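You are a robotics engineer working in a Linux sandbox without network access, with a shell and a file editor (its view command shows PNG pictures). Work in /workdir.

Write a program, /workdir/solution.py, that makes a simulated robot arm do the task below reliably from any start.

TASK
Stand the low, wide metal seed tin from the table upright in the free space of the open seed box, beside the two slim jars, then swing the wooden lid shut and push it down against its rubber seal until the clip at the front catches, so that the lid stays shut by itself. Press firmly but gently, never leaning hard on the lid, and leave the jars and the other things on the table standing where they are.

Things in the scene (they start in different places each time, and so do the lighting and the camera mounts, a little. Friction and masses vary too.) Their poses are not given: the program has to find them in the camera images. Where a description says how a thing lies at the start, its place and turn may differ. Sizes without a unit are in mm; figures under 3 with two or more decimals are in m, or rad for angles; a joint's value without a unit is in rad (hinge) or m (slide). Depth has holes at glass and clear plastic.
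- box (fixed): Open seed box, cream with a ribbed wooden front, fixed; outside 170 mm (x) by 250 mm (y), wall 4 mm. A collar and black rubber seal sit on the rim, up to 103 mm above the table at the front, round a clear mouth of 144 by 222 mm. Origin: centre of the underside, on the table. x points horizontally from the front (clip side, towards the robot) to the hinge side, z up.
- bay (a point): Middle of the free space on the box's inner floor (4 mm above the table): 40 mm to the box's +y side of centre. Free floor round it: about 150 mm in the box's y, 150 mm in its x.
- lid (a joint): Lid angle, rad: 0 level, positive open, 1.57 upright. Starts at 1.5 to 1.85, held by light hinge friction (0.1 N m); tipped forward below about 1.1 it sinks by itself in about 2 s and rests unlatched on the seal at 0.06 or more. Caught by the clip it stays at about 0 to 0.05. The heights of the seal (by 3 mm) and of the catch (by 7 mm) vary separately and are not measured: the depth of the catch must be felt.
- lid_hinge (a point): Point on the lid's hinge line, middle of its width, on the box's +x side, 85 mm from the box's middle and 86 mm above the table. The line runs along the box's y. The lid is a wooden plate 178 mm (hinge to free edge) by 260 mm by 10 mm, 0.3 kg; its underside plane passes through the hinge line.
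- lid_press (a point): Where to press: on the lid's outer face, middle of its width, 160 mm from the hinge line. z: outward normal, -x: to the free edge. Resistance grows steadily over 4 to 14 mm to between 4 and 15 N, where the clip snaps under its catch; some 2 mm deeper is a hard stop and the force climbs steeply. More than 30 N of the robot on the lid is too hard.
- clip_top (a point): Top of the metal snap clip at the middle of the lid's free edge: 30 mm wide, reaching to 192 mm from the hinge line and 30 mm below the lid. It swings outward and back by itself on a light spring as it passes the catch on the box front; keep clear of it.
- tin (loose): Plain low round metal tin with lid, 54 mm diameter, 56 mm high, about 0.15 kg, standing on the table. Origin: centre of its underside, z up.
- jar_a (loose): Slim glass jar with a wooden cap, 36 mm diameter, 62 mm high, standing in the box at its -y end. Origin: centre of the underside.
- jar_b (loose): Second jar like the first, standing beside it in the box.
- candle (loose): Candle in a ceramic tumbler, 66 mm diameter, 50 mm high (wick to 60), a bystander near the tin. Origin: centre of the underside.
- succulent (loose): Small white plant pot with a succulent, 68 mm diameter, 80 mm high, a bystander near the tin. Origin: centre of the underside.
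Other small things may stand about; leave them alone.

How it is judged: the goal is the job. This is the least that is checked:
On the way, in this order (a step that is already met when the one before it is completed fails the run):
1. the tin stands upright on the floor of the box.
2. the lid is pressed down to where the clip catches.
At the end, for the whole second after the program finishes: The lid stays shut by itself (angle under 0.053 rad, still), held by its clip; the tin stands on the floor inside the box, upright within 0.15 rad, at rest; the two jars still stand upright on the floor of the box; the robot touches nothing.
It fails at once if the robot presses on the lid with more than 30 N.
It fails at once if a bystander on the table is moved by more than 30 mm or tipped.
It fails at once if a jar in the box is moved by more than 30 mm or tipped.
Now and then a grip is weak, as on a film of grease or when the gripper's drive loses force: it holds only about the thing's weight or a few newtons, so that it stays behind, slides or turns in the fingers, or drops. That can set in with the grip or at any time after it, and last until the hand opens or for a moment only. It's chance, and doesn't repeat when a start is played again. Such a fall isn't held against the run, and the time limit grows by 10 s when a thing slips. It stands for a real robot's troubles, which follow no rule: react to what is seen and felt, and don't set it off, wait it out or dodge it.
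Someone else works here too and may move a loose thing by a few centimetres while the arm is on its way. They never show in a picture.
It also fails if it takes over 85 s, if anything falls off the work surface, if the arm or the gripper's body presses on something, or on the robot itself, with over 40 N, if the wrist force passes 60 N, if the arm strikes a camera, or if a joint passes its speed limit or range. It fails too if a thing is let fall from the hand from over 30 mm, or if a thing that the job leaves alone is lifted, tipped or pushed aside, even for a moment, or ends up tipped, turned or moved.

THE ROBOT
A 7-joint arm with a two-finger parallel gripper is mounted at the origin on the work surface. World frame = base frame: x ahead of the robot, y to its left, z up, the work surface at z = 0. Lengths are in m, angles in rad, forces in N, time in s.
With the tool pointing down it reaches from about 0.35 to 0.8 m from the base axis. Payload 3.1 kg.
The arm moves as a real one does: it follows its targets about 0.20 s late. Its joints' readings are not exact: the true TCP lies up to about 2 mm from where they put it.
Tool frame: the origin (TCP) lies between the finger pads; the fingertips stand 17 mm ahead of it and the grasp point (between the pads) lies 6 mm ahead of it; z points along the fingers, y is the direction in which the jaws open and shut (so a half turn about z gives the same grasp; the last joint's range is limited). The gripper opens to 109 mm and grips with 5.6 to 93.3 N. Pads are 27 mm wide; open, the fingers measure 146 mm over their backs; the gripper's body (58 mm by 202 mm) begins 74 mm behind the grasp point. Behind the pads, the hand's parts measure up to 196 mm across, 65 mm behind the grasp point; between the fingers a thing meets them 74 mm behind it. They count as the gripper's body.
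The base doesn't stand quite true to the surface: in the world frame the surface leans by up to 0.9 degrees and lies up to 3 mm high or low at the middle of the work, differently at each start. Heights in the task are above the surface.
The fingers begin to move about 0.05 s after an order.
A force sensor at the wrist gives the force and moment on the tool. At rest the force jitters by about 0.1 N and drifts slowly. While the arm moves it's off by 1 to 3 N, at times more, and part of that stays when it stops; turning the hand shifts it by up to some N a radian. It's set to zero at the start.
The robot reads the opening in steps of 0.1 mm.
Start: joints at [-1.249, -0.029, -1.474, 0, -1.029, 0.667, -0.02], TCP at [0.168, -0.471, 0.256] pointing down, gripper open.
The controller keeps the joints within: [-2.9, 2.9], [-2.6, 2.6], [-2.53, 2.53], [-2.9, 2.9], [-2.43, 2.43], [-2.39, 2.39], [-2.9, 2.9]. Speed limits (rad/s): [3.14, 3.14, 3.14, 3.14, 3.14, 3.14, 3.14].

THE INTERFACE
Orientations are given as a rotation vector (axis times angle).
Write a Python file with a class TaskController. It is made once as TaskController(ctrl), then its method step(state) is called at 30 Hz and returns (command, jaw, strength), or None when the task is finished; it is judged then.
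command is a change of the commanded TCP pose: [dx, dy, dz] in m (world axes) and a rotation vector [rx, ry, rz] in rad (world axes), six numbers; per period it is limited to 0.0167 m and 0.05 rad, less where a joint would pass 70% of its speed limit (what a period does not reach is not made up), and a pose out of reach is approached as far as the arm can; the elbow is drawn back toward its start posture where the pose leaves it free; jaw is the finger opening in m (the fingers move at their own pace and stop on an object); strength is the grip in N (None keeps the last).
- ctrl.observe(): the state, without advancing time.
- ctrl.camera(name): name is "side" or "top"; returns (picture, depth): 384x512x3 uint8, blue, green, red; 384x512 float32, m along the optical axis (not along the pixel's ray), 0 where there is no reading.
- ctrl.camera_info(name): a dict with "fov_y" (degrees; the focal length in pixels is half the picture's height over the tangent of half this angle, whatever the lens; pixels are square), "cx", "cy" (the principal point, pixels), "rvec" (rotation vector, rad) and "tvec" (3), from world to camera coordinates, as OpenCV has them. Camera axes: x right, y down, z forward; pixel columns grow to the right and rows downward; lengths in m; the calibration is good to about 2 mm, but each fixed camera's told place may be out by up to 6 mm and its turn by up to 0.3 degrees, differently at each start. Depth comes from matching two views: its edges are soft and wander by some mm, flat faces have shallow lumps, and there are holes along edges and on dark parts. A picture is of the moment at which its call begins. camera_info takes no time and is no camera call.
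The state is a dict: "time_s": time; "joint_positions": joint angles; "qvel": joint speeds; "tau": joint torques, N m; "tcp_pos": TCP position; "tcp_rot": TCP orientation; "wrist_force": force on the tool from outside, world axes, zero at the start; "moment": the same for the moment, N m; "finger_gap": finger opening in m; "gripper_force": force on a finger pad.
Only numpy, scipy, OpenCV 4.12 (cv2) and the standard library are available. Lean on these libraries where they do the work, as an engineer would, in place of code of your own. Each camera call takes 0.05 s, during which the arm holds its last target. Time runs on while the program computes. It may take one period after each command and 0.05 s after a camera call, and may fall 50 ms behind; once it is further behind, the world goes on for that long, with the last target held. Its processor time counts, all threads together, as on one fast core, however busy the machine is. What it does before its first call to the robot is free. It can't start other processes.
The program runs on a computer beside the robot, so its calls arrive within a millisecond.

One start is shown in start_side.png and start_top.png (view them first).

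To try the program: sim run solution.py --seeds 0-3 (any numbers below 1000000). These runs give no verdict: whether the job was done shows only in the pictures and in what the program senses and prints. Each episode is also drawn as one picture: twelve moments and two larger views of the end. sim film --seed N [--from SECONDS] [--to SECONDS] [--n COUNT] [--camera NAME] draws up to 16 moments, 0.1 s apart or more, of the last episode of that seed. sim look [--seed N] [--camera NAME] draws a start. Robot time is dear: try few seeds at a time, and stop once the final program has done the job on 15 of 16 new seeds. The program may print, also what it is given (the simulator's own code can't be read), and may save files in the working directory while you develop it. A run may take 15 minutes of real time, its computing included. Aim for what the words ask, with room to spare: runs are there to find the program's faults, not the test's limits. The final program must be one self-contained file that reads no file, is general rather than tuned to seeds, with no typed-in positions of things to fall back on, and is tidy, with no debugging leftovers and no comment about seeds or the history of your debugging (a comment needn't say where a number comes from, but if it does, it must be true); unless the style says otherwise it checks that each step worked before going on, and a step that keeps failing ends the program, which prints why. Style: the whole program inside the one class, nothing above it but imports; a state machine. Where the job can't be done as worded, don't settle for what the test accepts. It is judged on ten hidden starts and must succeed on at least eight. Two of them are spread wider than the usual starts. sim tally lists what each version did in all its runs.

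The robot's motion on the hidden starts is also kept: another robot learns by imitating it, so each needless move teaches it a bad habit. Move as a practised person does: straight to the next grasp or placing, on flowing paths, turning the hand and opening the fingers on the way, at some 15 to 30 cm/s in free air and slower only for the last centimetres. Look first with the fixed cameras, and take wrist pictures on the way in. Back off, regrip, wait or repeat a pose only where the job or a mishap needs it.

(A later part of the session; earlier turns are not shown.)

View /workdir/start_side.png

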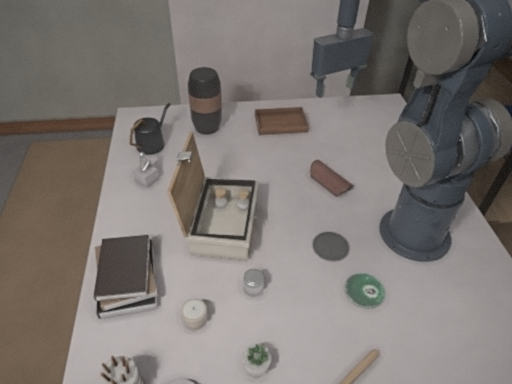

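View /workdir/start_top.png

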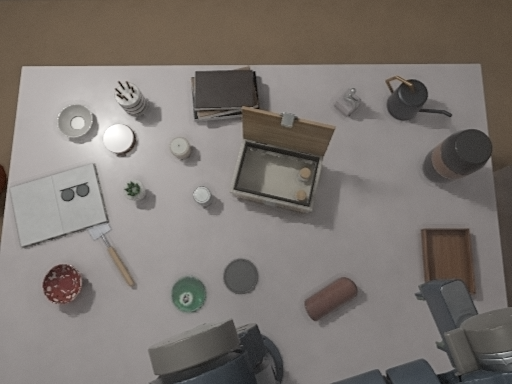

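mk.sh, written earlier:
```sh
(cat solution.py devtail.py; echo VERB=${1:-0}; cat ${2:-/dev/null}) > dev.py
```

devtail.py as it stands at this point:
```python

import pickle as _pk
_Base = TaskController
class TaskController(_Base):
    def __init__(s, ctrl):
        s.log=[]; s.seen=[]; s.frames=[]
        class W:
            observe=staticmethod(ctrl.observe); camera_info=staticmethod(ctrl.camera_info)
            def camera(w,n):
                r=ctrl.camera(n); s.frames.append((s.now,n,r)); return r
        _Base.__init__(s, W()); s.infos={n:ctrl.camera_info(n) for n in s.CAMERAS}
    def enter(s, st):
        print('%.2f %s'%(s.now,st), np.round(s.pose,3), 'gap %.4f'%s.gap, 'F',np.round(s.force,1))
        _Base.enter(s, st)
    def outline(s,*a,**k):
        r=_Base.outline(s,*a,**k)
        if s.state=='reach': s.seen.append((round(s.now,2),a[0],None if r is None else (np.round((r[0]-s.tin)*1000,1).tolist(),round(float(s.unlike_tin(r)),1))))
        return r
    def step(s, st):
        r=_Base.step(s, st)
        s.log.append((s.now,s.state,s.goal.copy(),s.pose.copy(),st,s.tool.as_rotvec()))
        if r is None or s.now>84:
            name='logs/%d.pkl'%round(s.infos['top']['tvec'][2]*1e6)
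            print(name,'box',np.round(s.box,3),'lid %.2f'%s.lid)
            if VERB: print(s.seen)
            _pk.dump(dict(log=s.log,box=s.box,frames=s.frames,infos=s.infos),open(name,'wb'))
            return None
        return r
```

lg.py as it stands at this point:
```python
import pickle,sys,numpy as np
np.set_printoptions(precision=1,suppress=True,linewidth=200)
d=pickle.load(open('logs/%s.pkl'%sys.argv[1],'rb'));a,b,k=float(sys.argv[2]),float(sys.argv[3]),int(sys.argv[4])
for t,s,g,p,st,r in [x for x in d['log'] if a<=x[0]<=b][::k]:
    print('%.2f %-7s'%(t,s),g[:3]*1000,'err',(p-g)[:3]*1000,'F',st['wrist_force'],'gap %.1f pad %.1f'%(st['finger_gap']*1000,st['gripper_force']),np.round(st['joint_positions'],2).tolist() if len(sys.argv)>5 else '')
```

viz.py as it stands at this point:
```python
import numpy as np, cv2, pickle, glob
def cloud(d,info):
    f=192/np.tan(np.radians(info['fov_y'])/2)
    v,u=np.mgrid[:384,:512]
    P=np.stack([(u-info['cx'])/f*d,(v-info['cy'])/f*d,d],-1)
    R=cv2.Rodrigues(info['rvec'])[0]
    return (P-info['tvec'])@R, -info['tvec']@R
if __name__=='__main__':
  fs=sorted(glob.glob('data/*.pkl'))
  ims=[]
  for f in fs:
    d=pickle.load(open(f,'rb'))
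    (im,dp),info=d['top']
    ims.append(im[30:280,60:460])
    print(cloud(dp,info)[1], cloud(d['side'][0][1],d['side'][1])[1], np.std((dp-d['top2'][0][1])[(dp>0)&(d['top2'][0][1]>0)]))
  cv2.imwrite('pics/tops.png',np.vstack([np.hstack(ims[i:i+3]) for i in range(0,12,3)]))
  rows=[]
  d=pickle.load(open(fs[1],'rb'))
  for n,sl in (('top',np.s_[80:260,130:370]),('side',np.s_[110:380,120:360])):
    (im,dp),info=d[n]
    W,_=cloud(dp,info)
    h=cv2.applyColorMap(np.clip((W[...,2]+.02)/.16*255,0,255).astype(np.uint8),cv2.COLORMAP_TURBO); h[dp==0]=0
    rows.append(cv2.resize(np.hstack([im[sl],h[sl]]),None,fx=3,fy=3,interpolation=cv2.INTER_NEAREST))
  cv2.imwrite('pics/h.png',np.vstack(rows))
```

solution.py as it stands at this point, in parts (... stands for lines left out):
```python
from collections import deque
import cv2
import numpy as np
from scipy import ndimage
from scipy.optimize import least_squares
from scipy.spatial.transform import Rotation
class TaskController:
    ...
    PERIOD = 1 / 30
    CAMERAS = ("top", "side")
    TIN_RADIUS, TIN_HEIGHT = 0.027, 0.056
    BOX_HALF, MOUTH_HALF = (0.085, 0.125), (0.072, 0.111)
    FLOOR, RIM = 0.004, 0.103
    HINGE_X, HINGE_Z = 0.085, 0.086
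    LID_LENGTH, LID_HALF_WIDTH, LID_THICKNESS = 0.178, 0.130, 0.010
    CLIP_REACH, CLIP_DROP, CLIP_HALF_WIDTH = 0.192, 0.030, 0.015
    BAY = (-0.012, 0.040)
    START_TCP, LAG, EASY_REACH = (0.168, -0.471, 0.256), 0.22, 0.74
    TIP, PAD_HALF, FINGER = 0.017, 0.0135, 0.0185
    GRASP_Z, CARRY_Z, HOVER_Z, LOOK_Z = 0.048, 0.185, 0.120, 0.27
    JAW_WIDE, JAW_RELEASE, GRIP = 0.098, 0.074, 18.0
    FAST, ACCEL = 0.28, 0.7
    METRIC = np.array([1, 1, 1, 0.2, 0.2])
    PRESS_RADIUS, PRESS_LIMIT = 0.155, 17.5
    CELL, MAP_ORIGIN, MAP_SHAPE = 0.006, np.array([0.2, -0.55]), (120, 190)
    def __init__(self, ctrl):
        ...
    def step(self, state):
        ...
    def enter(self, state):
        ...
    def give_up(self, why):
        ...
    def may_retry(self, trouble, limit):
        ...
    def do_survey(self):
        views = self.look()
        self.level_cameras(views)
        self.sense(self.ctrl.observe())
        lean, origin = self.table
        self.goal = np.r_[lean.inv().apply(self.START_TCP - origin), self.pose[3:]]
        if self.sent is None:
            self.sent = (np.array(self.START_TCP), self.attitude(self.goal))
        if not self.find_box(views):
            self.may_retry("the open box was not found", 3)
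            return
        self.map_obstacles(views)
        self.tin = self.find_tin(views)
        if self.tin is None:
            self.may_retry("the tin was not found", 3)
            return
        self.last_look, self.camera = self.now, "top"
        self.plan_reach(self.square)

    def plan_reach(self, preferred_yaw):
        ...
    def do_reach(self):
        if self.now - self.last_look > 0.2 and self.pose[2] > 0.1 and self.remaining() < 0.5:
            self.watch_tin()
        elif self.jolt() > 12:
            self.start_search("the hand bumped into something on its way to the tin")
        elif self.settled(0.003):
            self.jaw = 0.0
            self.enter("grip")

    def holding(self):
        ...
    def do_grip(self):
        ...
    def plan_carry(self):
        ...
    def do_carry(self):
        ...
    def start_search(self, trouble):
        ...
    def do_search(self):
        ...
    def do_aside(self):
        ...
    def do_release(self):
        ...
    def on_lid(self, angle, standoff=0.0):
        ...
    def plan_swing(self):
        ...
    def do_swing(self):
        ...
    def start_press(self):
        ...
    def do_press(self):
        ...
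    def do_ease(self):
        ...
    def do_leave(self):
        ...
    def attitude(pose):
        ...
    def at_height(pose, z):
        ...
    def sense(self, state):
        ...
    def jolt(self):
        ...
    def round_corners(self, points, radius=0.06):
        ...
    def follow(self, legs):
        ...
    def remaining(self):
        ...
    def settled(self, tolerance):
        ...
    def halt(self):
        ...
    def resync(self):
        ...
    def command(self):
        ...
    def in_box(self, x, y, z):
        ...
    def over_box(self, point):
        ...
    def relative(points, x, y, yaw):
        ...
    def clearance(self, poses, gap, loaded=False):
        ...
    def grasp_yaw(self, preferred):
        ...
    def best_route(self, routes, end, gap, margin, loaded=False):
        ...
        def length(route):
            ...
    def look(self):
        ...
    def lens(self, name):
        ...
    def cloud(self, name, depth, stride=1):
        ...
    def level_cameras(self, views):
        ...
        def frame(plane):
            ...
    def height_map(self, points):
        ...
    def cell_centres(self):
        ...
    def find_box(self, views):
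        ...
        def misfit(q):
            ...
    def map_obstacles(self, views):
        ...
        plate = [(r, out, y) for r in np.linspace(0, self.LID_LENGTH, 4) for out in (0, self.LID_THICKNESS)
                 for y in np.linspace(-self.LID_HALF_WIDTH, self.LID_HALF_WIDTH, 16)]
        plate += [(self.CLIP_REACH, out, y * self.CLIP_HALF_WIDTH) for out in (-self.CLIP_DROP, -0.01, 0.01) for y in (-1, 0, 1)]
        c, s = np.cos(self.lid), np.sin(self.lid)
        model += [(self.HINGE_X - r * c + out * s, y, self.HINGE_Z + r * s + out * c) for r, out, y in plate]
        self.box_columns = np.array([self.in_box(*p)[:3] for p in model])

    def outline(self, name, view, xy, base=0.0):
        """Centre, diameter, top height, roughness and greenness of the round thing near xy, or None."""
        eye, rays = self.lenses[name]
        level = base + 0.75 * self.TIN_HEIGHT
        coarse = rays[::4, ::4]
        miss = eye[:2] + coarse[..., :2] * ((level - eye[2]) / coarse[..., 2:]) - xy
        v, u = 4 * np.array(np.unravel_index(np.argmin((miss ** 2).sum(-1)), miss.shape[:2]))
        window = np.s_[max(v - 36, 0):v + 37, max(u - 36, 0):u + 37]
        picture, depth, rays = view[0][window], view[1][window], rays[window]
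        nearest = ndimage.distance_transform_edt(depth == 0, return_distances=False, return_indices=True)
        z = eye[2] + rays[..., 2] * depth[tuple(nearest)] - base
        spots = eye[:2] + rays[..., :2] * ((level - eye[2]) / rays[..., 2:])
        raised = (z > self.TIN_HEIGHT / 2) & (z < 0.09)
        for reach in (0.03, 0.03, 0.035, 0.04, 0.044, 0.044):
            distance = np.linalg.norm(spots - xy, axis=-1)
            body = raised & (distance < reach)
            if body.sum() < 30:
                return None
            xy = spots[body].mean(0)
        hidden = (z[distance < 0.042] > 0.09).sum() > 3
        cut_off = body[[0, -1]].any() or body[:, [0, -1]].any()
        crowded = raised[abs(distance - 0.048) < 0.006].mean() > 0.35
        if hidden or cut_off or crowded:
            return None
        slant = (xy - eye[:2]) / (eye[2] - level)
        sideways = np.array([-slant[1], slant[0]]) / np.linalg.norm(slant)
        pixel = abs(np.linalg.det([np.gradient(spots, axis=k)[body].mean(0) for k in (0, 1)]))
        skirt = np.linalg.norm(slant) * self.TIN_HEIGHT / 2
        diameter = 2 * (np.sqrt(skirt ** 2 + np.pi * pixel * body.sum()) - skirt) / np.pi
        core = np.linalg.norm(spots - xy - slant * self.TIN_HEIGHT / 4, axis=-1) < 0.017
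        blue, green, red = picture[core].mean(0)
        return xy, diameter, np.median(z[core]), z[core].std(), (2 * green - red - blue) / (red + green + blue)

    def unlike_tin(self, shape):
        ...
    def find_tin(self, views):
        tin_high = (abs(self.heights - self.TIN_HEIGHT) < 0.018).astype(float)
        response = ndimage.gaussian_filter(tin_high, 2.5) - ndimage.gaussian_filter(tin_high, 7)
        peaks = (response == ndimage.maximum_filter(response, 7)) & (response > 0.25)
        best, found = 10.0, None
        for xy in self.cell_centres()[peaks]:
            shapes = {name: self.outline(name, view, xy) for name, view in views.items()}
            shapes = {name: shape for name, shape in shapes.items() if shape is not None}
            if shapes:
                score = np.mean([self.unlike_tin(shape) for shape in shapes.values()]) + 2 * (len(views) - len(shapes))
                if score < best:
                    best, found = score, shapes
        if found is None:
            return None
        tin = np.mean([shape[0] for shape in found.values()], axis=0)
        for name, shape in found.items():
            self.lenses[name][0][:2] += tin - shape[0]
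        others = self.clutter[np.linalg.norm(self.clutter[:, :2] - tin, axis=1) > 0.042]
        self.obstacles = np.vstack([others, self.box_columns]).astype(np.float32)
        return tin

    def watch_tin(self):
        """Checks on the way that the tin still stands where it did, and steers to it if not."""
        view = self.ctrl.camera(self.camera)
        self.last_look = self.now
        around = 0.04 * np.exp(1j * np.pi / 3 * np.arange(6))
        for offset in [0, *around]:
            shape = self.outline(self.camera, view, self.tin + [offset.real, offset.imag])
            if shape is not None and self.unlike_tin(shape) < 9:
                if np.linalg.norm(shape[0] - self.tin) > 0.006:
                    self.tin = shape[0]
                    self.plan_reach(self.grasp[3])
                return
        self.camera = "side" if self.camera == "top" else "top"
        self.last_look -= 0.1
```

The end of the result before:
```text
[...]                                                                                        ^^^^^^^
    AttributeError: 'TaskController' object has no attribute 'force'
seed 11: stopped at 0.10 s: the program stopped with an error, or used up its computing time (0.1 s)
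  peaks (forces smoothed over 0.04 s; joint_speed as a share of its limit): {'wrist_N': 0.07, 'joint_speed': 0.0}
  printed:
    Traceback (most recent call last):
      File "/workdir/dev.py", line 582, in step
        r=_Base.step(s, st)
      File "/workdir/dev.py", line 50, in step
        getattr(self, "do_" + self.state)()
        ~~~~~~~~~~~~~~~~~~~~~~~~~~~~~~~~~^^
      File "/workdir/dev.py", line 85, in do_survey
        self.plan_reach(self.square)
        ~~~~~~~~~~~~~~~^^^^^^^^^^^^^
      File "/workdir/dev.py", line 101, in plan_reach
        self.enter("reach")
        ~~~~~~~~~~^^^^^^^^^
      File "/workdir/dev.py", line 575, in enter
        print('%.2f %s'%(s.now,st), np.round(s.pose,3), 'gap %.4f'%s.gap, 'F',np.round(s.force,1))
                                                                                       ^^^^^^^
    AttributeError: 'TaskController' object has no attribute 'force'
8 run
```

```bash
cd /workdir; python3 - <<'E'
s=open('devtail.py').read()
s=s.replace("'F',np.round(s.force,1))","'F %.1f'%s.loads[-1], ('rebound %.1f'%(1000*(s.pose[2]-s.deepest)) if s.state=='ease' else ''))")
s=s.replace("            if VERB:","""            pr=[x[4]['wrist_force'][2]-s.zero for x in s.log if x[1] in('press','ease')]
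            if pr: print('peak press %.1f'%max(pr), 'touch %.1f'%(1000*(s.stroke[0][0]-s.deepest)))
            ok=[x[0] for x in s.seen if x[2] and x[2][1]<9]
            if ok: print('last seen',ok[-1],[np.round(x[3][:3]-s.grasp[:3],2) for x in s.log if x[0]>=ok[-1]][0])
            if VERB:""")
open('devtail.py','w').write(s)
E
sh mk.sh 0;  sim run dev.py --seeds 1,2,4,5,6,7,9,11 | sed 's/(forces smoothed.*limit)//'
```

```text
seed 1: ran (16.98 s, 0.23 s of it while the program computed)
  peaks : {'wrist_N': 17.12, 'joint_speed': 0.45}
  printed:
    0.10 reach [ 0.162 -0.464  0.247  0.342  0.   ] gap 0.1093 F -0.5 
    3.98 grip [0.465 0.137 0.05  0.806 0.   ] gap 0.0980 F -1.1 
    4.32 carry [0.466 0.137 0.048 0.807 0.   ] gap 0.0531 F -0.8 
    7.32 release [ 0.494 -0.044  0.053  1.854  0.   ] gap 0.0531 F 17.4 
    7.48 swing [ 0.493 -0.044  0.051  1.854  0.   ] gap 0.0681 F -0.7 
    11.22 press [ 0.459 -0.095  0.15   1.854  0.   ] gap 0.0740 F 0.1 
    14.45 ease [ 0.454 -0.097  0.119  1.853  0.   ] gap 0.0740 F 15.4 
    15.08 leave [ 0.455 -0.097  0.122  1.855  0.   ] gap 0.0740 F 0.6 rebound 2.6
    15.68 finished [ 0.457 -0.098  0.172  1.854  0.   ] gap 0.0740 F 0.4 
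    logs/1232380.pkl box [ 0.517 -0.079  0.283] lid 1.64
    peak press 16.4 touch 11.8
    last seen 3.1 [-0.03 -0.07  0.1 ]
seed 2: ran (18.66 s, 0.26 s of it while the program computed)
  peaks : {'wrist_N': 16.16, 'joint_speed': 0.28}; upsets: ['tin was moved 19 mm at 3.6 s']
  printed:
    0.10 reach [ 0.167 -0.461  0.253  0.342  0.   ] gap 0.1093 F -0.9 
    3.71 reach [0.508 0.222 0.139 1.135 0.   ] gap 0.0980 F -0.1 
    4.86 grip [0.586 0.332 0.05  1.271 0.   ] gap 0.0980 F -1.6 
    5.19 carry [0.588 0.333 0.048 1.271 0.   ] gap 0.0535 F 0.5 
    9.32 release [ 0.439 -0.242  0.053  1.271  0.   ] gap 0.0535 F 13.5 
    9.49 swing [ 0.439 -0.241  0.051  1.271  0.   ] gap 0.0684 F -1.0 
    13.06 press [ 0.382 -0.265  0.15   1.271  0.   ] gap 0.0740 F -0.1 
    16.12 ease [ 0.376 -0.264  0.117  1.27   0.   ] gap 0.0740 F 14.3 
    16.76 leave [ 0.377 -0.264  0.119  1.272  0.   ] gap 0.0740 F 0.7 rebound 2.7
    17.36 finished [ 0.379 -0.265  0.17   1.272  0.   ] gap 0.0740 F 1.0 
    logs/1229359.pkl box [ 0.439 -0.283 -0.299] lid 1.54
    peak press 15.7 touch 10.1
    last seen 3.71 [-0.07 -0.09  0.09]
seed 4: ran (17.27 s, 0.25 s of it while the program computed)
  peaks : {'wrist_N': 14.47, 'joint_speed': 0.25}
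  printed:
    0.10 reach [ 0.163 -0.464  0.242  0.342  0.   ] gap 0.1093 F -0.2 
    4.70 grip [0.511 0.323 0.049 1.126 0.   ] gap 0.0980 F -1.1 
    5.03 carry [0.513 0.324 0.048 1.127 0.   ] gap 0.0535 F 1.1 
    8.30 release [ 0.478 -0.003  0.052  1.258  0.   ] gap 0.0535 F 10.3 
    8.47 swing [ 0.477 -0.003  0.05   1.258  0.   ] gap 0.0684 F -0.8 
    12.07 press [ 0.421 -0.027  0.152  1.257  0.   ] gap 0.0740 F -0.5 
    14.67 ease [ 0.415 -0.024  0.119  1.258  0.   ] gap 0.0740 F 12.7 
    15.33 leave [ 0.416 -0.024  0.122  1.258  0.   ] gap 0.0740 F -1.3 rebound 2.9
    15.97 finished [ 0.417 -0.025  0.174  1.258  0.   ] gap 0.0740 F 0.1 
    logs/1236727.pkl box [ 0.477 -0.044 -0.313] lid 1.58
    peak press 14.2 touch 9.3
    last seen 3.78 [-0.03 -0.07  0.08]
seed 5: ran (17.72 s, 0.27 s of it while the program computed)
  peaks : {'wrist_N': 19.87, 'joint_speed': 0.29}
  printed:
    0.10 reach [ 0.167 -0.465  0.261  0.342  0.   ] gap 0.1093 F -0.1 
    4.28 grip [0.563 0.139 0.05  1.417 0.   ] gap 0.0980 F -0.4 
    4.62 carry [0.565 0.139 0.048 1.418 0.   ] gap 0.0536 F 1.2 
    7.38 release [ 0.533 -0.065  0.053  1.418  0.   ] gap 0.0536 F 6.5 
    7.55 swing [ 0.533 -0.065  0.051  1.418  0.   ] gap 0.0684 F -0.6 
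    11.08 press [ 0.48  -0.097  0.149  1.418  0.   ] gap 0.0740 F 0.4 
    15.15 ease [ 0.474 -0.097  0.115  1.416  0.   ] gap 0.0740 F 18.1 
    15.82 leave [ 0.475 -0.097  0.117  1.418  0.   ] gap 0.0740 F -0.7 rebound 2.6
    16.42 finished [ 0.478 -0.097  0.169  1.419  0.   ] gap 0.0740 F 1.6 
    logs/1221049.pkl box [ 0.539 -0.106 -0.153] lid 1.51
    peak press 18.8 touch 13.2
    last seen 3.37 [-0.03 -0.04  0.09]
seed 6: ran (17.88 s, 0.23 s of it while the program computed)
  peaks : {'wrist_N': 13.1, 'joint_speed': 0.26}
  printed:
    0.10 reach [ 0.164 -0.464  0.238  0.342  0.   ] gap 0.1093 F -0.3 
    4.68 grip [0.527 0.259 0.05  2.124 0.   ] gap 0.0980 F -0.8 
    5.02 carry [0.529 0.26  0.049 2.124 0.   ] gap 0.0534 F 1.2 
    8.95 release [ 0.404 -0.204  0.051  1.47   0.   ] gap 0.0534 F 11.6 
    9.12 swing [ 0.403 -0.203  0.049  1.47   0.   ] gap 0.0682 F -1.1 
    12.82 press [ 0.352 -0.238  0.15   1.47   0.   ] gap 0.0740 F 0.0 
    15.32 ease [ 0.347 -0.238  0.116  1.471  0.   ] gap 0.0740 F 11.2 
    15.95 leave [ 0.347 -0.238  0.119  1.469  0.   ] gap 0.0740 F -0.1 rebound 3.0
    16.58 finished [ 0.349 -0.239  0.17   1.469  0.   ] gap 0.0740 F 0.4 
    logs/1233146.pkl box [ 0.412 -0.244 -0.101] lid 1.62
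    peak press 12.9 touch 7.5
    last seen 3.8 [-0.04 -0.07  0.08]
seed 7: ran (18.54 s, 0.23 s of it while the program computed)
  peaks : {'wrist_N': 19.39, 'joint_speed': 0.29}
  printed:
    0.10 reach [ 0.17  -0.466  0.258  0.342  0.   ] gap 0.1093 F -0.1 
    4.61 grip [0.559 0.256 0.05  1.371 0.   ] gap 0.0980 F -0.9 
    4.94 carry [0.561 0.257 0.048 1.372 0.   ] gap 0.0532 F 0.5 
    7.84 release [0.523 0.036 0.052 1.372 0.   ] gap 0.0532 F 11.8 
    8.01 swing [0.522 0.036 0.05  1.371 0.   ] gap 0.0682 F -0.4 
    11.97 press [0.468 0.006 0.151 1.371 0.   ] gap 0.0740 F -0.0 
    15.97 ease [0.462 0.007 0.114 1.374 0.   ] gap 0.0740 F 17.4 
    16.64 leave [0.463 0.007 0.117 1.371 0.   ] gap 0.0740 F -0.2 rebound 2.7
    17.24 finished [0.466 0.007 0.168 1.372 0.   ] gap 0.0740 F 1.6 
    logs/1207813.pkl box [ 0.526 -0.005 -0.199] lid 1.78
    peak press 18.2 touch 13.2
    last seen 3.69 [-0.04 -0.06  0.11]
seed 9: ran (11.48 s, 0.25 s of it while the program computed)
  peaks : {'wrist_N': 2.67, 'joint_speed': 0.22}; upsets: ['tin was moved 22 mm at 4.2 s']
  printed:
    0.10 reach [ 0.163 -0.465  0.246  0.342  0.   ] gap 0.1093 F -0.8 
    5.32 grip [0.684 0.114 0.05  1.721 0.   ] gap 0.0980 F -2.2 
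    6.22 search [0.686 0.114 0.048 1.721 0.   ] gap 0.0005 F -0.6 
    7.42 aside [0.688 0.114 0.263 1.721 0.   ] gap 0.0980 F 1.4 
    Stopping: lost
    10.08 finished [ 0.306 -0.342  0.322  1.717  0.   ] gap 0.0980 F -0.3 
    logs/1232411.pkl box [ 0.57  -0.165  0.15 ] lid 1.81
    last seen 4.18 [-0.   -0.    0.18]
seed 11: ran (19.48 s, 0.2 s of it while the program computed)
  peaks : {'wrist_N': 20.31, 'joint_speed': 0.25}
  printed:
    0.10 reach [ 0.168 -0.47   0.252  0.342  0.   ] gap 0.1093 F -0.1 
    4.45 grip [0.476 0.244 0.05  1.631 0.   ] gap 0.0980 F -0.3 
    4.78 carry [0.477 0.244 0.048 1.631 0.   ] gap 0.0535 F 1.7 
    8.58 release [ 0.385 -0.228  0.052  1.239  0.   ] gap 0.0535 F 15.3 
    8.75 swing [ 0.385 -0.227  0.05   1.239  0.   ] gap 0.0683 F -0.4 
    12.32 press [ 0.327 -0.25   0.151  1.239  0.   ] gap 0.0740 F -0.2 
    16.92 ease [ 0.321 -0.248  0.111  1.24   0.   ] gap 0.0740 F 18.4 
    17.55 leave [ 0.322 -0.248  0.114  1.238  0.   ] gap 0.0740 F 0.3 rebound 2.5
    18.18 finished [ 0.324 -0.25   0.166  1.238  0.   ] gap 0.0740 F 1.4 
    logs/1235005.pkl box [ 0.383 -0.269 -0.332] lid 1.55
    peak press 18.9 touch 14.5
    last seen 3.53 [-0.03 -0.07  0.08]
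seed 1 drawn, picture: /workdir/pics/film_33_1.png
seed 2 drawn, picture: /workdir/pics/film_33_2.png
seed 4 drawn, picture: /workdir/pics/film_33_4.png
seed 5 drawn, picture: /workdir/pics/film_33_5.png
seed 6 drawn, picture: /workdir/pics/film_33_6.png
seed 7 drawn, picture: /workdir/pics/film_33_7.png
seed 9 drawn, picture: /workdir/pics/film_33_9.png
seed 11 drawn, picture: /workdir/pics/film_33_11.png
8 run
```

```bash
cd /workdir; cat > fr.py <<'E'
import pickle,sys,numpy as np,cv2
from viz import cloud
d=pickle.load(open('logs/%s.pkl'%sys.argv[1],'rb'));a,b=float(sys.argv[2]),float(sys.argv[3]);o=[]
for t,n,(im,dp) in d['frames']:
    if a<=t<=b:
        W,_=cloud(dp,d['infos'][n]);sl=np.s_[40:260,100:380] if n=='top' else np.s_[150:370,100:380]
        h=cv2.applyColorMap(np.clip((W[...,2]+.02)/.16*255,0,255).astype(np.uint8),cv2.COLORMAP_TURBO); h[dp==0]=0
        x=np.vstack([im[sl],h[sl]]).copy();cv2.putText(x,'%.2f'%t,(3,15),0,.5,(0,255,255));o.append(x)
while len(o)%5:o.append(o[0]*0)
cv2.imwrite('pics/h.png',np.vstack([np.hstack(o[i:i+5]) for i in range(0,len(o),5)]))
E
python3 fr.py 1232411 3.7 11; python3 lg.py 1232411 3 5.3 3; python3 lg.py 1229359 3.3 3.8 2;python3 lg.py 1236730 3.2 3.4 2
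```

View /workdir/pics/h.png

```text
3.00 reach   [597.8  14.5 300.9] err [-37.7 -39.3  -6.2] F [ 0.7  2.3 -0.8] gap 98.0 pad 0.0 
3.10 reach   [615.3  34.2 302.7] err [-41.6 -44.   -6.1] F [-3.  -0.  -0.1] gap 98.0 pad 0.0 
3.25 reach   [637.   58.6 305. ] err [-39.  -40.9  -7. ] F [ 0.1  2.3 -1.4] gap 98.0 pad 0.0 
3.40 reach   [658.7  83.  305.9] err [-36.4 -38.9  -4.8] F [0.5 1.8 0.6] gap 98.0 pad 0.0 
3.50 reach   [673.2  99.3 298.5] err [-38.2 -39.3   2.3] F [-4.   0.3 -0.9] gap 98.0 pad 0.0 
3.65 reach   [683.8 111.1 276.6] err [-23.5 -24.5  22.2] F [1.4 4.7 0.5] gap 98.0 pad 0.0 
3.75 reach   [686.  113.6 259. ] err [-16.2 -15.3  30.8] F [-1.8  1.2 -0.1] gap 98.0 pad 0.0 
3.90 reach   [686.3 113.9 232. ] err [-8.6 -3.6 34.5] F [-1.9  2.5 -1.9] gap 98.0 pad 0.0 
4.05 reach   [686.3 113.9 205. ] err [-1.1 -1.2 41.1] F [ 0.3  2.1 -0.3] gap 98.0 pad 0.0 
4.15 reach   [686.3 113.9 187. ] err [-2.2 -1.3 42.3] F [-1.6  2.3  0.1] gap 98.0 pad 0.0 
4.30 reach   [686.3 113.9 159.9] err [-1.  -1.  41.7] F [-1.   1.9 -0.8] gap 98.0 pad 0.0 
4.40 reach   [686.3 113.9 141.9] err [-0.5 -0.7 43.1] F [-1.   2.2  0.3] gap 98.0 pad 0.0 
4.60 reach   [686.3 113.9 105.9] err [-1.4 -0.4 42.4] F [-1.4  2.3 -0.7] gap 98.0 pad 0.0 
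4.75 reach   [686.3 113.9  80.6] err [ 1.   0.1 43.8] F [ 0.5  1.5 -0.3] gap 98.0 pad 0.0 
4.95 reach   [686.3 113.9  60.2] err [-1.3 -0.2 27.9] F [-1.5  2.2 -0.9] gap 98.0 pad 0.0 
5.05 reach   [686.3 113.9  50.6] err [-1.4 -0.2 24.8] F [-1.5  1.4 -1.4] gap 98.0 pad 0.0 
5.15 reach   [686.3 113.9  48. ] err [ 0.9  0.2 16.9] F [-0.3  1.9  0.3] gap 98.0 pad 0.0 
5.25 reach   [686.3 113.9  48. ] err [-1.  -0.   5.9] F [-0.8  1.3 -1.4] gap 98.0 pad 0.0 
3.36 reach   [499.3 198.1 145.6] err [-26.8 -47.3   6.9] F [-1.1 -0.9  0.4] gap 98.0 pad 0.0 
3.42 reach   [507.3 214.3 142.8] err [-28.3 -50.6   7.5] F [-0.6  1.2 -0.4] gap 98.0 pad 0.0 
3.49 reach   [515.4 230.5 139.9] err [-29.7 -54.1   8.4] F [-1.4 -0.7  0. ] gap 98.0 pad 0.0 
3.61 reach   [526.2 252.5 136. ] err [-26.4 -48.6   7.3] F [ 1.4  2.6 -0. ] gap 98.0 pad 0.0 
3.67 reach   [534.3 268.7 133.1] err [-30.2 -53.3   7.1] F [-2.6 -2.8  0.1] gap 98.0 pad 0.0 
3.79 reach   [550.1 287.5 129.3] err [-31.3 -44.6   6.8] F [0.3 2.5 0.5] gap 98.0 pad 0.0 
3.27 reach   [526.6 103.6 154.4] err [-27.9 -46.1  12.6] F [ 0.7  1.6 -0.7] gap 92.0 pad 0.0 
3.34 reach   [536.  118.7 151.7] err [-30.6 -48.8  12.1] F [-1.2 -0.7 -1.4] gap 92.0 pad 0.0
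```

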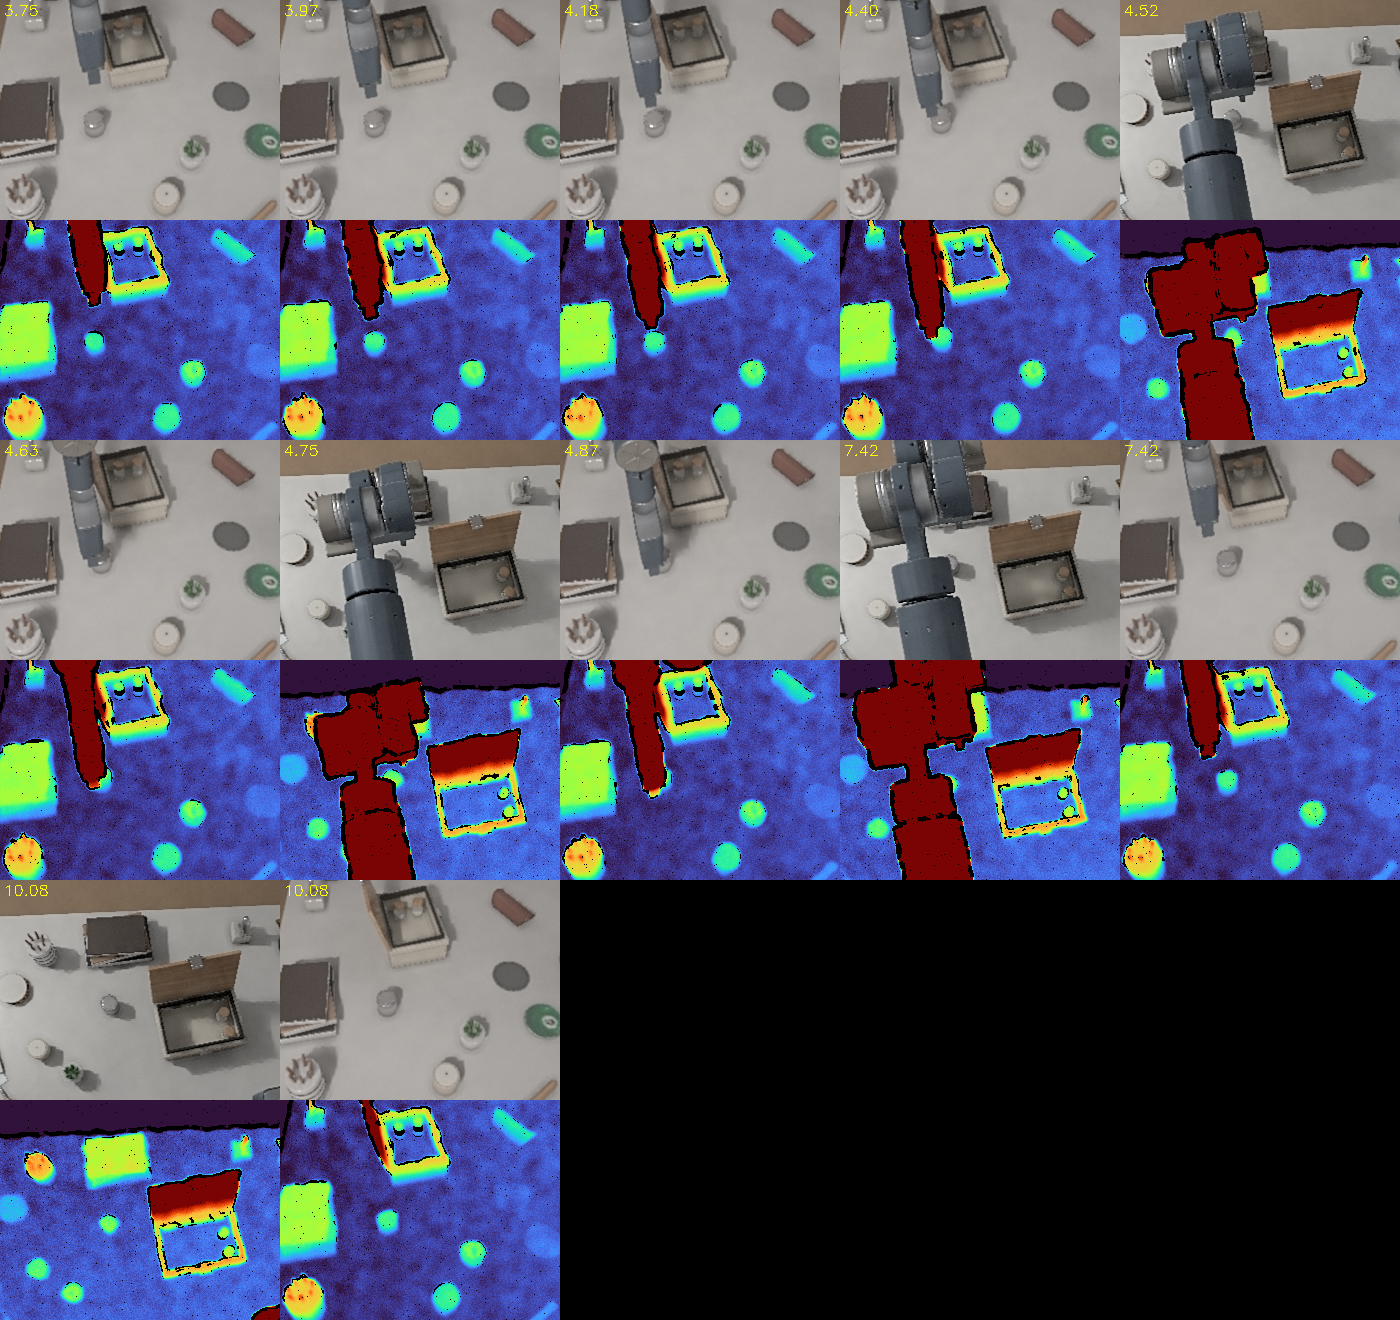

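```bash
cd /workdir; python3 - <<'E'
s=open('solution.py').read()
a=s.index('    def watch_tin')
s=s[:a]+'''    def match_tin(self, name, view, xy):
        """How well a standing tin explains the heights seen, at each place round xy (1 at best).

        Pixels on the robot and on known things count neither for nor against."""
        eye, _ = self.lenses[name]
        window = self.window(name, xy, self.TIN_HEIGHT / 2)
        depth, rays = view[1][window], self.lenses[name][1][window]
        points = eye + rays * depth[..., None]
        base = self.FLOOR * self.over_box(xy)
        z = points[..., 2] - base
        tall = ndimage.binary_dilation((depth > 0) & (z > 0.075), iterations=3)
        open_view = ((depth > 0) & ~tall & (self.is_free(points) | (z < 0.01))).astype(np.float32)

        def spots(level):
            return eye[:2] + rays[..., :2] * ((base + level - eye[2]) / rays[..., 2:])

        places = spots(self.TIN_HEIGHT / 2)
        v, u = np.array(depth.shape) // 2
        model = np.max([level * (np.linalg.norm(spots(level) - places[v, u], axis=-1) < self.TIN_RADIUS)
                        for level in np.linspace(0, self.TIN_HEIGHT, 8)], axis=0)
        model = ndimage.gaussian_filter(model[v - 18:v + 19, u - 18:u + 19], 1.2)
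        score = (2 * cv2.filter2D(open_view * z, -1, model, borderType=cv2.BORDER_CONSTANT)
                 - cv2.filter2D(open_view.astype(float), -1, model ** 2, borderType=cv2.BORDER_CONSTANT))
        return places, score / (model ** 2).sum()

    def watch_tin(self):
        """Checks on the way that the tin still stands where it did, and steers to it if not."""
        places, score = self.match_tin(self.camera, self.ctrl.camera(self.camera), self.tin)
        distance = np.linalg.norm(places - self.tin, axis=-1)
        best = score[distance < 0.07].max()
        self.last_look = self.now
        if best > 0.1 and best - score[distance < 0.005].max() > 0.04:
            self.tin = places[(distance < 0.07) & (score > best - 0.02)].mean(0)
            self.plan_reach(self.grasp[3])
        if best < 0.4:
            self.camera = "side" if self.camera == "top" else "top"
'''
s=s.replace('''        coarse = rays[::4, ::4]
        miss = eye[:2] + coarse[..., :2] * ((level - eye[2]) / coarse[..., 2:]) - xy
        v, u = 4 * np.array(np.unravel_index(np.argmin((miss ** 2).sum(-1)), miss.shape[:2]))
        window = np.s_[max(v - 36, 0):v + 37, max(u - 36, 0):u + 37]
''','''        window = self.window(name, xy, level)
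''')
s=s.replace('''    def outline(self, name, view, xy, base=0.0):''','''    def is_free(self, points):
        cells = np.clip((points[..., :2] - self.MAP_ORIGIN) // self.CELL, 0, np.subtract(self.MAP_SHAPE, 1)).astype(int)
        return self.free[cells[..., 0], cells[..., 1]]

    def window(self, name, xy, z):
        """The part of the picture round a point."""
        eye, rays = self.lenses[name]
        coarse = rays[::4, ::4]
        miss = eye[:2] + coarse[..., :2] * ((z - eye[2]) / coarse[..., 2:]) - xy
        v, u = 4 * np.array(np.unravel_index(np.argmin((miss ** 2).sum(-1)), miss.shape[:2]))
        return np.s_[max(v - 44, 0):v + 45, max(u - 44, 0):u + 45]

    def outline(self, name, view, xy):''')
s=s.replace("level = base + 0.75","level = 0.75").replace("depth[tuple(nearest)] - base","depth[tuple(nearest)]")
s=s.replace('''        self.obstacles = np.vstack([others, self.box_columns]).astype(np.float32)
''','''        self.obstacles = np.vstack([others, self.box_columns]).astype(np.float32)
        centres = self.cell_centres()
        taken = (self.heights > 0.02) & (np.linalg.norm(centres - tin, axis=-1) > 0.042)
        x, y = np.abs(self.relative(centres, *self.box))
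        taken |= abs(np.maximum(x - self.BOX_HALF[0], y - self.BOX_HALF[1])) < self.CELL
        self.free = ~ndimage.binary_dilation(taken)
''')
s=s.replace('''        if self.now - self.last_look > 0.2 and self.pose[2] > 0.1 and self.remaining() < 0.5:''','''        if self.now - self.last_look > 0.2 and self.goal[2] > 0.072 and self.remaining() < 0.4:''')
s=s.replace('self.last_look, self.camera = self.now, "top"','self.last_look, self.camera = self.now, "side"')
open('solution.py','w').write(s)
E
cat > trk.py <<'E'
import pickle,glob,time,numpy as np,sys
from solution import TaskController as T
np.set_printoptions(precision=1,suppress=True,linewidth=200)
class C:
    def __init__(s,d):s.d=d;s.i=0
    def camera(s,n):s.i+=1;return s.d['frames'][s.i-1][2]
    def camera_info(s,n):return s.d['infos'][n]
    def observe(s):return s.d['log'][0][4]
def load(f):
    d=pickle.load(open(f,'rb'));c=T(C(d));c.step(d['log'][0][4]);return d,c
if __name__=='__main__':
  for f in sys.argv[1:]:
    d,c=load(f);print(f)
    for t,n,v in d['frames'][2:]:
        p=[x[3] for x in d['log'] if x[0]>=t][0]
        if np.linalg.norm(p[:2]-c.tin)>.25: continue
        t0=time.process_time();pl,sc=c.match_tin(n,v,c.tin);di=np.linalg.norm(pl-c.tin,axis=-1);b=sc[di<.07].max()
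        print('  %.2f %-4s best %.2f here %.2f'%(t,n,b,sc[di<.005].max()),(pl[(di<.07)&(sc>b-.02)].mean(0)-c.tin)*1000,'hand',(p[:3]-[*c.tin,0])*1000,round(time.process_time()-t0,3))
E
OMP_NUM_THREADS=1 python3 trk.py logs/*.pkl
```

```text
logs/1207813.pkl
  3.04 side best 1.05 here 1.05 [-2.   1.3] hand [-101.4 -185.6  222.9] 0.006
  3.26 side best 1.01 here 1.01 [-0.7  1.1] hand [ -78.  -141.3  210.5] 0.005
  3.48 side best 1.01 here 1.01 [-2.   1.3] hand [ -56.3 -100.   188.2] 0.005
  3.69 side best 1.05 here 1.05 [-2.6  1.4] hand [-35.7 -60.8 161.1] 0.005
  3.91 side best 0.24 here 0.24 [ 0.4 -0.4] hand [-15.2 -22.4 133.2] 0.005
  4.03 top  best 0.09 here 0.09 [-3.8  1.5] hand [ -7.5  -6.9 115.3] 0.005
logs/1209329.pkl
  2.63 side best 0.93 here 0.93 [-0.8  1.1] hand [-113.1 -214.8  213.8] 0.006
  2.92 top  best 0.01 here 0.00 [-17.9  -5.6] hand [ -81.5 -156.7  191.1] 0.006
  3.20 side best 1.01 here 1.01 [ 0.6 -0.1] hand [-49.  -98.7 167.7] 0.006
  3.48 top  best 0.01 here 0.01 [17.3  3.7] hand [-18.2 -41.4 144.1] 0.006
  3.77 side best 0.17 here 0.17 [1.  0.3] hand [ -0.8  -9.2 113.6] 0.006
logs/1221049.pkl
  2.60 top  best 0.96 here 0.96 [-0.2  2.8] hand [-134.9 -203.1  204.1] 0.006
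  2.82 top  best 0.15 here 0.15 [-2.7  1.9] hand [-108.5 -162.5  187.5] 0.006
  2.93 side best 1.02 here 1.02 [0.2 1. ] hand [ -92.5 -138.9  177.9] 0.005
  3.15 side best 1.02 here 1.02 [-2.3  0.4] hand [ -68.9 -102.9  162.9] 0.005
  3.37 side best 1.07 here 1.07 [-0.1  1.7] hand [-43.3 -62.3 145.2] 0.005
  3.58 side best 0.38 here 0.38 [-0.9  0.2] hand [-17.5 -22.9 127.7] 0.005
  3.70 top  best 0.19 here 0.19 [0.8 2.7] hand [ -7.4  -7.1 114.4] 0.005
logs/1229359.pkl
  3.27 side best 0.99 here 0.99 [1.1 3.7] hand [-104.3 -206.7  156. ] 0.005
  3.49 side best 1.02 here 1.02 [0.3 1.3] hand [ -85.2 -166.1  148.3] 0.005
  3.71 side best 1.08 here 0.54 [18.1 -9.5] hand [ -63.3 -120.2  139. ] 0.005
  3.92 side best 1.07 here 0.53 [17.9 -8.7] hand [-39.4 -74.9 130.4] 0.005
  4.04 top  best 0.00 here -0.05 [32.9 -6.9] hand [-19.2 -50.2 125.8] 0.005
  4.16 side best 0.07 here -0.17 [17.9 -8. ] hand [ -6.2 -33.1 119.9] 0.005
  4.28 top  best 0.17 here -0.02 [16.3 -8. ] hand [  6.3 -18.5 112.4] 0.006
logs/1232380.pkl
  2.33 top  best 0.92 here 0.92 [0.5 0.1] hand [-110.3 -221.1  210.1] 0.006
  2.55 top  best 0.38 here 0.38 [-0.6 -0.4] hand [ -88.7 -176.3  192.7] 0.006
  2.67 side best 1.04 here 1.04 [ 1.6 -1.4] hand [ -76.4 -150.4  181.5] 0.005
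  2.88 side best 1.15 here 1.15 [ 1.6 -1.4] hand [ -56.9 -111.   165.5] 0.006
  3.10 side best 1.06 here 1.06 [-0.2  0.5] hand [-34.9 -66.6 146.7] 0.006
  3.32 side best 0.72 here 0.72 [ 0.9 -0.2] hand [-13.6 -24.1 127.8] 0.005
  3.43 top  best 0.01 here 0.00 [10.9 -1.4] hand [ -6.4  -8.2 112.9] 0.005
logs/1232411.pkl
  2.77 top  best 0.11 here 0.11 [-0.5 -0.7] hand [-161.8 -178.6  291.9] 0.006
  2.88 side best 0.96 here 0.96 [-0.9  2.2] hand [-141.1 -156.7  293.9] 0.005
  3.10 side best 0.97 here 0.97 [-0.7  2.8] hand [-112.6 -123.7  296.7] 0.006
  3.32 side best 0.99 here 0.99 [1.3 0.9] hand [-79.6 -86.1 298.9] 0.006
  3.53 side best 0.96 here 0.96 [-0.9  3.8] hand [-46.  -48.6 301.3] 0.005
  3.75 side best 0.81 here 0.81 [-0.9  2.2] hand [-16.4 -15.6 289.8] 0.005
  3.97 side best 0.96 here 0.96 [-0.9  3.8] hand [ -4.4  -2.1 258.6] 0.005
  4.18 side best 0.99 here 0.99 [-0.7  1.5] hand [ -0.9  -1.2 224.1] 0.006
  4.40 side best 0.80 here 0.33 [-21.2  -9.9] hand [ -0.5  -0.7 185. ] 0.006
  4.52 top  best 0.57 here 0.18 [-19.  -14.1] hand [ -0.2  -0.3 162.6] 0.006
  4.63 side best 0.36 here 0.10 [-21.7 -11. ] hand [ -0.4  -0.2 143.3] 0.005
  4.75 top  best 0.55 here 0.08 [-22.4 -14.1] hand [  1.    0.1 124.3] 0.005
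  4.87 side best 0.15 here 0.02 [-20.6  -9.2] hand [  0.2   0.  102.7] 0.005
  7.42 top  best 0.15 here -0.49 [-38.5  -0.1] hand [  2.1  -0.1 262.8] 0.005
  7.42 side best 0.97 here -0.36 [-35.9   1.6] hand [  2.1  -0.1 262.8] 0.005
logs/1233146.pkl
  3.03 top  best 0.85 here 0.85 [-3.6  1. ] hand [-108.6 -215.5  157.2] 0.006
  3.15 side best 1.04 here 1.04 [0.6 1.5] hand [ -95.2 -190.3  152.9] 0.005
  3.37 side best 1.03 here 1.03 [2.1 0.8] hand [ -77.  -151.9  145.9] 0.005
  3.58 side best 1.01 here 1.01 [0.3 0.7] hand [ -56.3 -108.8  137.6] 0.005
  3.80 side best 0.96 here 0.96 [0.6 1.5] hand [-35.2 -65.7 129.4] 0.005
  4.02 side best 1.01 here 1.01 [0.2 1. ] hand [-14.5 -24.5 120.6] 0.005
  4.13 top  best 0.42 here 0.42 [-3.2 -0.2] hand [ -6.2  -8.1 110.1] 0.005
logs/1235005.pkl
  2.77 top  best 0.89 here 0.89 [-0.7  0.9] hand [ -98.1 -227.4  164.3] 0.006
  2.88 side best 1.07 here 1.07 [-0.1  0.7] hand [ -86.1 -200.8  159.3] 0.006
  3.10 side best 1.06 here 1.06 [0.8 2. ] hand [ -69.4 -159.9  151.4] 0.006
  3.32 side best 1.05 here 1.05 [-0.1  0.7] hand [ -50.5 -114.2  142.1] 0.006
  3.53 side best 1.06 here 1.06 [-0.1  0.7] hand [-31.2 -68.5 133. ] 0.006
  3.75 side best 0.66 here 0.66 [1.7 1.5] hand [-12.2 -24.8 123.2] 0.005
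  3.87 top  best 0.05 here 0.05 [-1.9  0.9] hand [ -4.7  -7.9 112.3] 0.006
logs/1236727.pkl
  3.13 side best 0.98 here 0.98 [-0.6 -0.1] hand [ -92.1 -209.2  154.2] 0.005
  3.35 side best 0.98 here 0.98 [-0.3  0.3] hand [ -74.7 -167.2  146.9] 0.005
  3.57 side best 0.98 here 0.98 [-0.6 -0.1] hand [ -54.8 -120.   138.1] 0.005
  3.78 side best 0.95 here 0.95 [-0.6 -0.1] hand [-34.3 -72.7 129.6] 0.005
  4.00 side best 0.15 here 0.15 [-0.4 -0.3] hand [-14.4 -27.4 120.4] 0.005
  4.12 top  best 0.01 here 0.00 [21.1 11.1] hand [ -6.3  -9.3 109.7] 0.005
logs/1236730.pkl
  3.48 top  best 0.01 here 0.00 [-22.8  -8.7] hand [-122.3 -197.7  159.6] 0.006
  3.76 side best 1.09 here 0.38 [-13.4  23.4] hand [ -86.6 -139.5  148.4] 0.005
  4.04 side best 1.12 here 0.50 [-12.8  22.1] hand [-54.6 -79.7 136.9] 0.005
  4.33 top  best 0.17 here 0.02 [-12.5  22.8] hand [-30.  -16.3 126.6] 0.006
  4.61 side best 0.00 here 0.00 [ -6.2 -17.3] hand [-17.5  17.9 104.7] 0.005
```

```bash
cd /workdir; python3 - <<'E'
s=open('devtail.py').read()
s=s.replace("        print('%.2f %s'%(s.now,st)","        if VERB or st not in('grip','carry','swing','press','ease','finished'): print('%.2f %s'%(s.now,st)")
open('devtail.py','w').write(s)
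E
cat > run.sh <<'E'
sim run dev.py --seeds $1 | sed 's/(forces smoothed.*limit)//' | grep -v -e 'printed:' -e '0.10 reach' -e ' drawn, '
E
sh mk.sh 0; sh run.sh 9,12-26
```

```text
seed 9: ran (18.26 s, 0.24 s of it while the program computed)
  peaks : {'wrist_N': 14.97, 'joint_speed': 0.31}; upsets: ['tin was moved 22 mm at 4.2 s']
    4.17 reach [0.685 0.113 0.214 1.72  0.   ] gap 0.0980 F 1.8 
    8.89 release [ 0.553 -0.127  0.053  1.721  0.   ] gap 0.0532 F 5.5 
    16.36 leave [ 0.507 -0.175  0.125  1.722  0.   ] gap 0.0740 F -0.6 rebound 2.7
    logs/1232411.pkl box [ 0.57  -0.165  0.15 ] lid 1.81
    peak press 14.7 touch 9.6
seed 12: ran (17.98 s, 0.28 s of it while the program computed)
  peaks : {'wrist_N': 16.24, 'joint_speed': 0.3}
    8.05 release [ 0.553 -0.016  0.053  1.322  0.   ] gap 0.0536 F 8.8 
    16.08 leave [ 0.492 -0.042  0.113  1.323  0.   ] gap 0.0740 F 0.2 rebound 2.8
    logs/1219347.pkl box [ 0.554 -0.057 -0.248] lid 1.55
    peak press 15.3 touch 10.8
seed 13: ran (19.4 s, 0.23 s of it while the program computed)
  peaks : {'wrist_N': 19.54, 'joint_speed': 0.33}; upsets: ['tin was moved 32 mm at 2.9 s']
    3.05 reach [0.428 0.055 0.153 1.608 0.   ] gap 0.0980 F -0.8 
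    8.07 release [ 0.596 -0.044  0.053  1.39   0.   ] gap 0.0534 F 14.5 
    17.50 leave [ 0.536 -0.074  0.11   1.391  0.   ] gap 0.0740 F 0.4 rebound 2.5
    logs/1247404.pkl box [ 0.6   -0.086 -0.18 ] lid 1.50
    peak press 18.5 touch 15.0
seed 14: ran (17.67 s, 0.23 s of it while the program computed)
  peaks : {'wrist_N': 15.41, 'joint_speed': 0.33}
    8.13 release [ 0.557 -0.096  0.052  1.785  0.   ] gap 0.0537 F 7.7 
    15.77 leave [ 0.514 -0.146  0.12   1.784  0.   ] gap 0.0740 F -0.1 rebound 2.8
    logs/1235506.pkl box [ 0.577 -0.132  0.214] lid 1.74
    peak press 14.6 touch 9.5
seed 15: ran (16.67 s, 0.27 s of it while the program computed)
  peaks : {'wrist_N': 14.77, 'joint_speed': 0.29}
    7.33 release [ 0.491 -0.175  0.053  1.243  0.   ] gap 0.0535 F 3.2 
    14.77 leave [ 0.428 -0.196  0.116  1.242  0.   ] gap 0.0740 F -0.5 rebound 2.8
    logs/1235843.pkl box [ 0.49  -0.216 -0.328] lid 1.62
    peak press 13.9 touch 8.7
seed 16: ran (16.94 s, 0.24 s of it while the program computed)
  peaks : {'wrist_N': 13.82, 'joint_speed': 0.32}; upsets: ['tin was moved 20 mm at 2.7 s']
    2.76 reach [0.421 0.013 0.157 0.761 0.   ] gap 0.0980 F -0.5 
    7.74 release [ 0.519 -0.07   0.052  1.448  0.   ] gap 0.0531 F 14.6 
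    15.04 leave [ 0.462 -0.103  0.121  1.447  0.   ] gap 0.0740 F -0.8 rebound 3.0
    logs/1231046.pkl box [ 0.526 -0.111 -0.123] lid 1.81
    peak press 13.7 touch 7.8
seed 17: ran (18.74 s, 0.28 s of it while the program computed)
  peaks : {'wrist_N': 18.5, 'joint_speed': 0.29}
    8.34 release [ 0.491 -0.137  0.059  1.451  0.   ] gap 0.0535 F 26.8 
    16.84 leave [ 0.435 -0.171  0.115  1.45   0.   ] gap 0.0740 F 1.0 rebound 2.6
    logs/1230113.pkl box [ 0.499 -0.179 -0.12 ] lid 1.71
    peak press 17.6 touch 12.3
seed 18: ran (17.09 s, 0.24 s of it while the program computed)
  peaks : {'wrist_N': 12.47, 'joint_speed': 0.26}; upsets: ['tin was moved 35 mm at 3.2 s']
    3.24 reach [0.497 0.11  0.148 1.083 0.   ] gap 0.0980 F 0.6 
    8.59 release [ 0.441 -0.144  0.053  1.266  0.   ] gap 0.0532 F 15.8 
    15.16 leave [ 0.379 -0.167  0.126  1.267  0.   ] gap 0.0740 F -0.8 rebound 3.1
    logs/1240073.pkl box [ 0.44  -0.186 -0.304] lid 1.70
    peak press 12.4 touch 7.6
seed 19: ran (17.92 s, 0.22 s of it while the program computed)
  peaks : {'wrist_N': 18.35, 'joint_speed': 0.32}
    7.58 release [ 0.57  -0.06   0.052  1.267  0.   ] gap 0.0535 F 14.1 
    16.02 leave [ 0.508 -0.083  0.118  1.267  0.   ] gap 0.0740 F -1.0 rebound 2.6
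    logs/1223710.pkl box [ 0.569 -0.102 -0.304] lid 1.69
    peak press 17.7 touch 12.8
seed 20: ran (10.09 s, 0.26 s of it while the program computed)
  peaks : {'wrist_N': 2.92, 'joint_speed': 0.23}; upsets: ['tin was moved 26 mm at 2.7 s']
    2.81 reach [ 0.428 -0.002  0.156  1.229  0.   ] gap 0.0980 F 0.6 
    5.16 search [0.51  0.195 0.081 1.702 0.   ] gap 0.0333 F -2.0 
    6.09 aside [0.512 0.196 0.262 1.702 0.   ] gap 0.0980 F 1.1 
    Stopping: lost
    logs/1240166.pkl box [ 0.45  -0.18   0.001] lid 1.87
seed 21: ran (17.34 s, 0.24 s of it while the program computed)
  peaks : {'wrist_N': 16.11, 'joint_speed': 0.27}
    7.78 release [ 0.512 -0.02   0.053  1.282  0.   ] gap 0.0531 F 9.4 
    15.44 leave [ 0.45  -0.043  0.119  1.282  0.   ] gap 0.0740 F -1.0 rebound 2.9
    logs/1222421.pkl box [ 0.511 -0.061 -0.289] lid 1.56
    peak press 15.6 touch 11.7
seed 22: ran (18.66 s, 0.26 s of it while the program computed)
  peaks : {'wrist_N': 17.71, 'joint_speed': 0.32}
    8.32 release [ 0.519 -0.17   0.051  1.642  0.   ] gap 0.0536 F 9.1 
    16.76 leave [ 0.469 -0.214  0.12   1.643  0.   ] gap 0.0740 F -0.1 rebound 2.7
    logs/1206277.pkl box [ 0.533 -0.209  0.072] lid 1.79
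    peak press 16.9 touch 12.6
seed 23: ran (17.15 s, 0.25 s of it while the program computed)
  peaks : {'wrist_N': 15.16, 'joint_speed': 0.32}; upsets: ['tin was moved 27 mm at 2.9 s']
    2.97 reach [0.482 0.04  0.217 1.076 0.   ] gap 0.0980 F -0.3 
    7.78 release [ 0.583 -0.03   0.052  1.297  0.   ] gap 0.0534 F 9.7 
    15.25 leave [ 0.521 -0.054  0.119  1.297  0.   ] gap 0.0740 F -0.5 rebound 2.8
    logs/1252596.pkl box [ 0.583 -0.072 -0.273] lid 1.58
    peak press 14.3 touch 10.5
seed 24: ran (16.91 s, 0.21 s of it while the program computed)
  peaks : {'wrist_N': 16.04, 'joint_speed': 0.29}; upsets: ['tin was moved 35 mm at 2.7 s']
    2.79 reach [0.311 0.057 0.16  1.221 0.   ] gap 0.0980 F -1.1 
    7.67 release [ 0.421 -0.035  0.052  1.56   0.   ] gap 0.0532 F 19.8 
    14.97 leave [ 0.368 -0.074  0.119  1.559  0.   ] gap 0.0740 F 0.2 rebound 2.8
    logs/1221781.pkl box [ 0.433 -0.075 -0.01 ] lid 1.53
    peak press 15.5 touch 10.2
seed 25: ran (19.2 s, 0.27 s of it while the program computed)
  peaks : {'wrist_N': 19.58, 'joint_speed': 0.28}
    8.27 release [ 0.432 -0.268  0.052  1.48   0.   ] gap 0.0534 F 7.6 
    17.30 leave [ 0.377 -0.303  0.116  1.479  0.   ] gap 0.0740 F -0.9 rebound 2.6
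    logs/1253136.pkl box [ 0.441 -0.308 -0.091] lid 1.78
    peak press 18.6 touch 13.6
seed 26: ran (16.66 s, 0.26 s of it while the program computed)
  peaks : {'wrist_N': 14.08, 'joint_speed': 0.29}
    8.19 release [ 0.444 -0.095  0.053  1.674  0.   ] gap 0.0535 F 14.4 
    14.72 leave [ 0.395 -0.14   0.126  1.675  0.   ] gap 0.0740 F 0.1 rebound 3.0
    logs/1249067.pkl box [ 0.46  -0.133  0.103] lid 1.56
    peak press 13.3 touch 8.0
16 run
```

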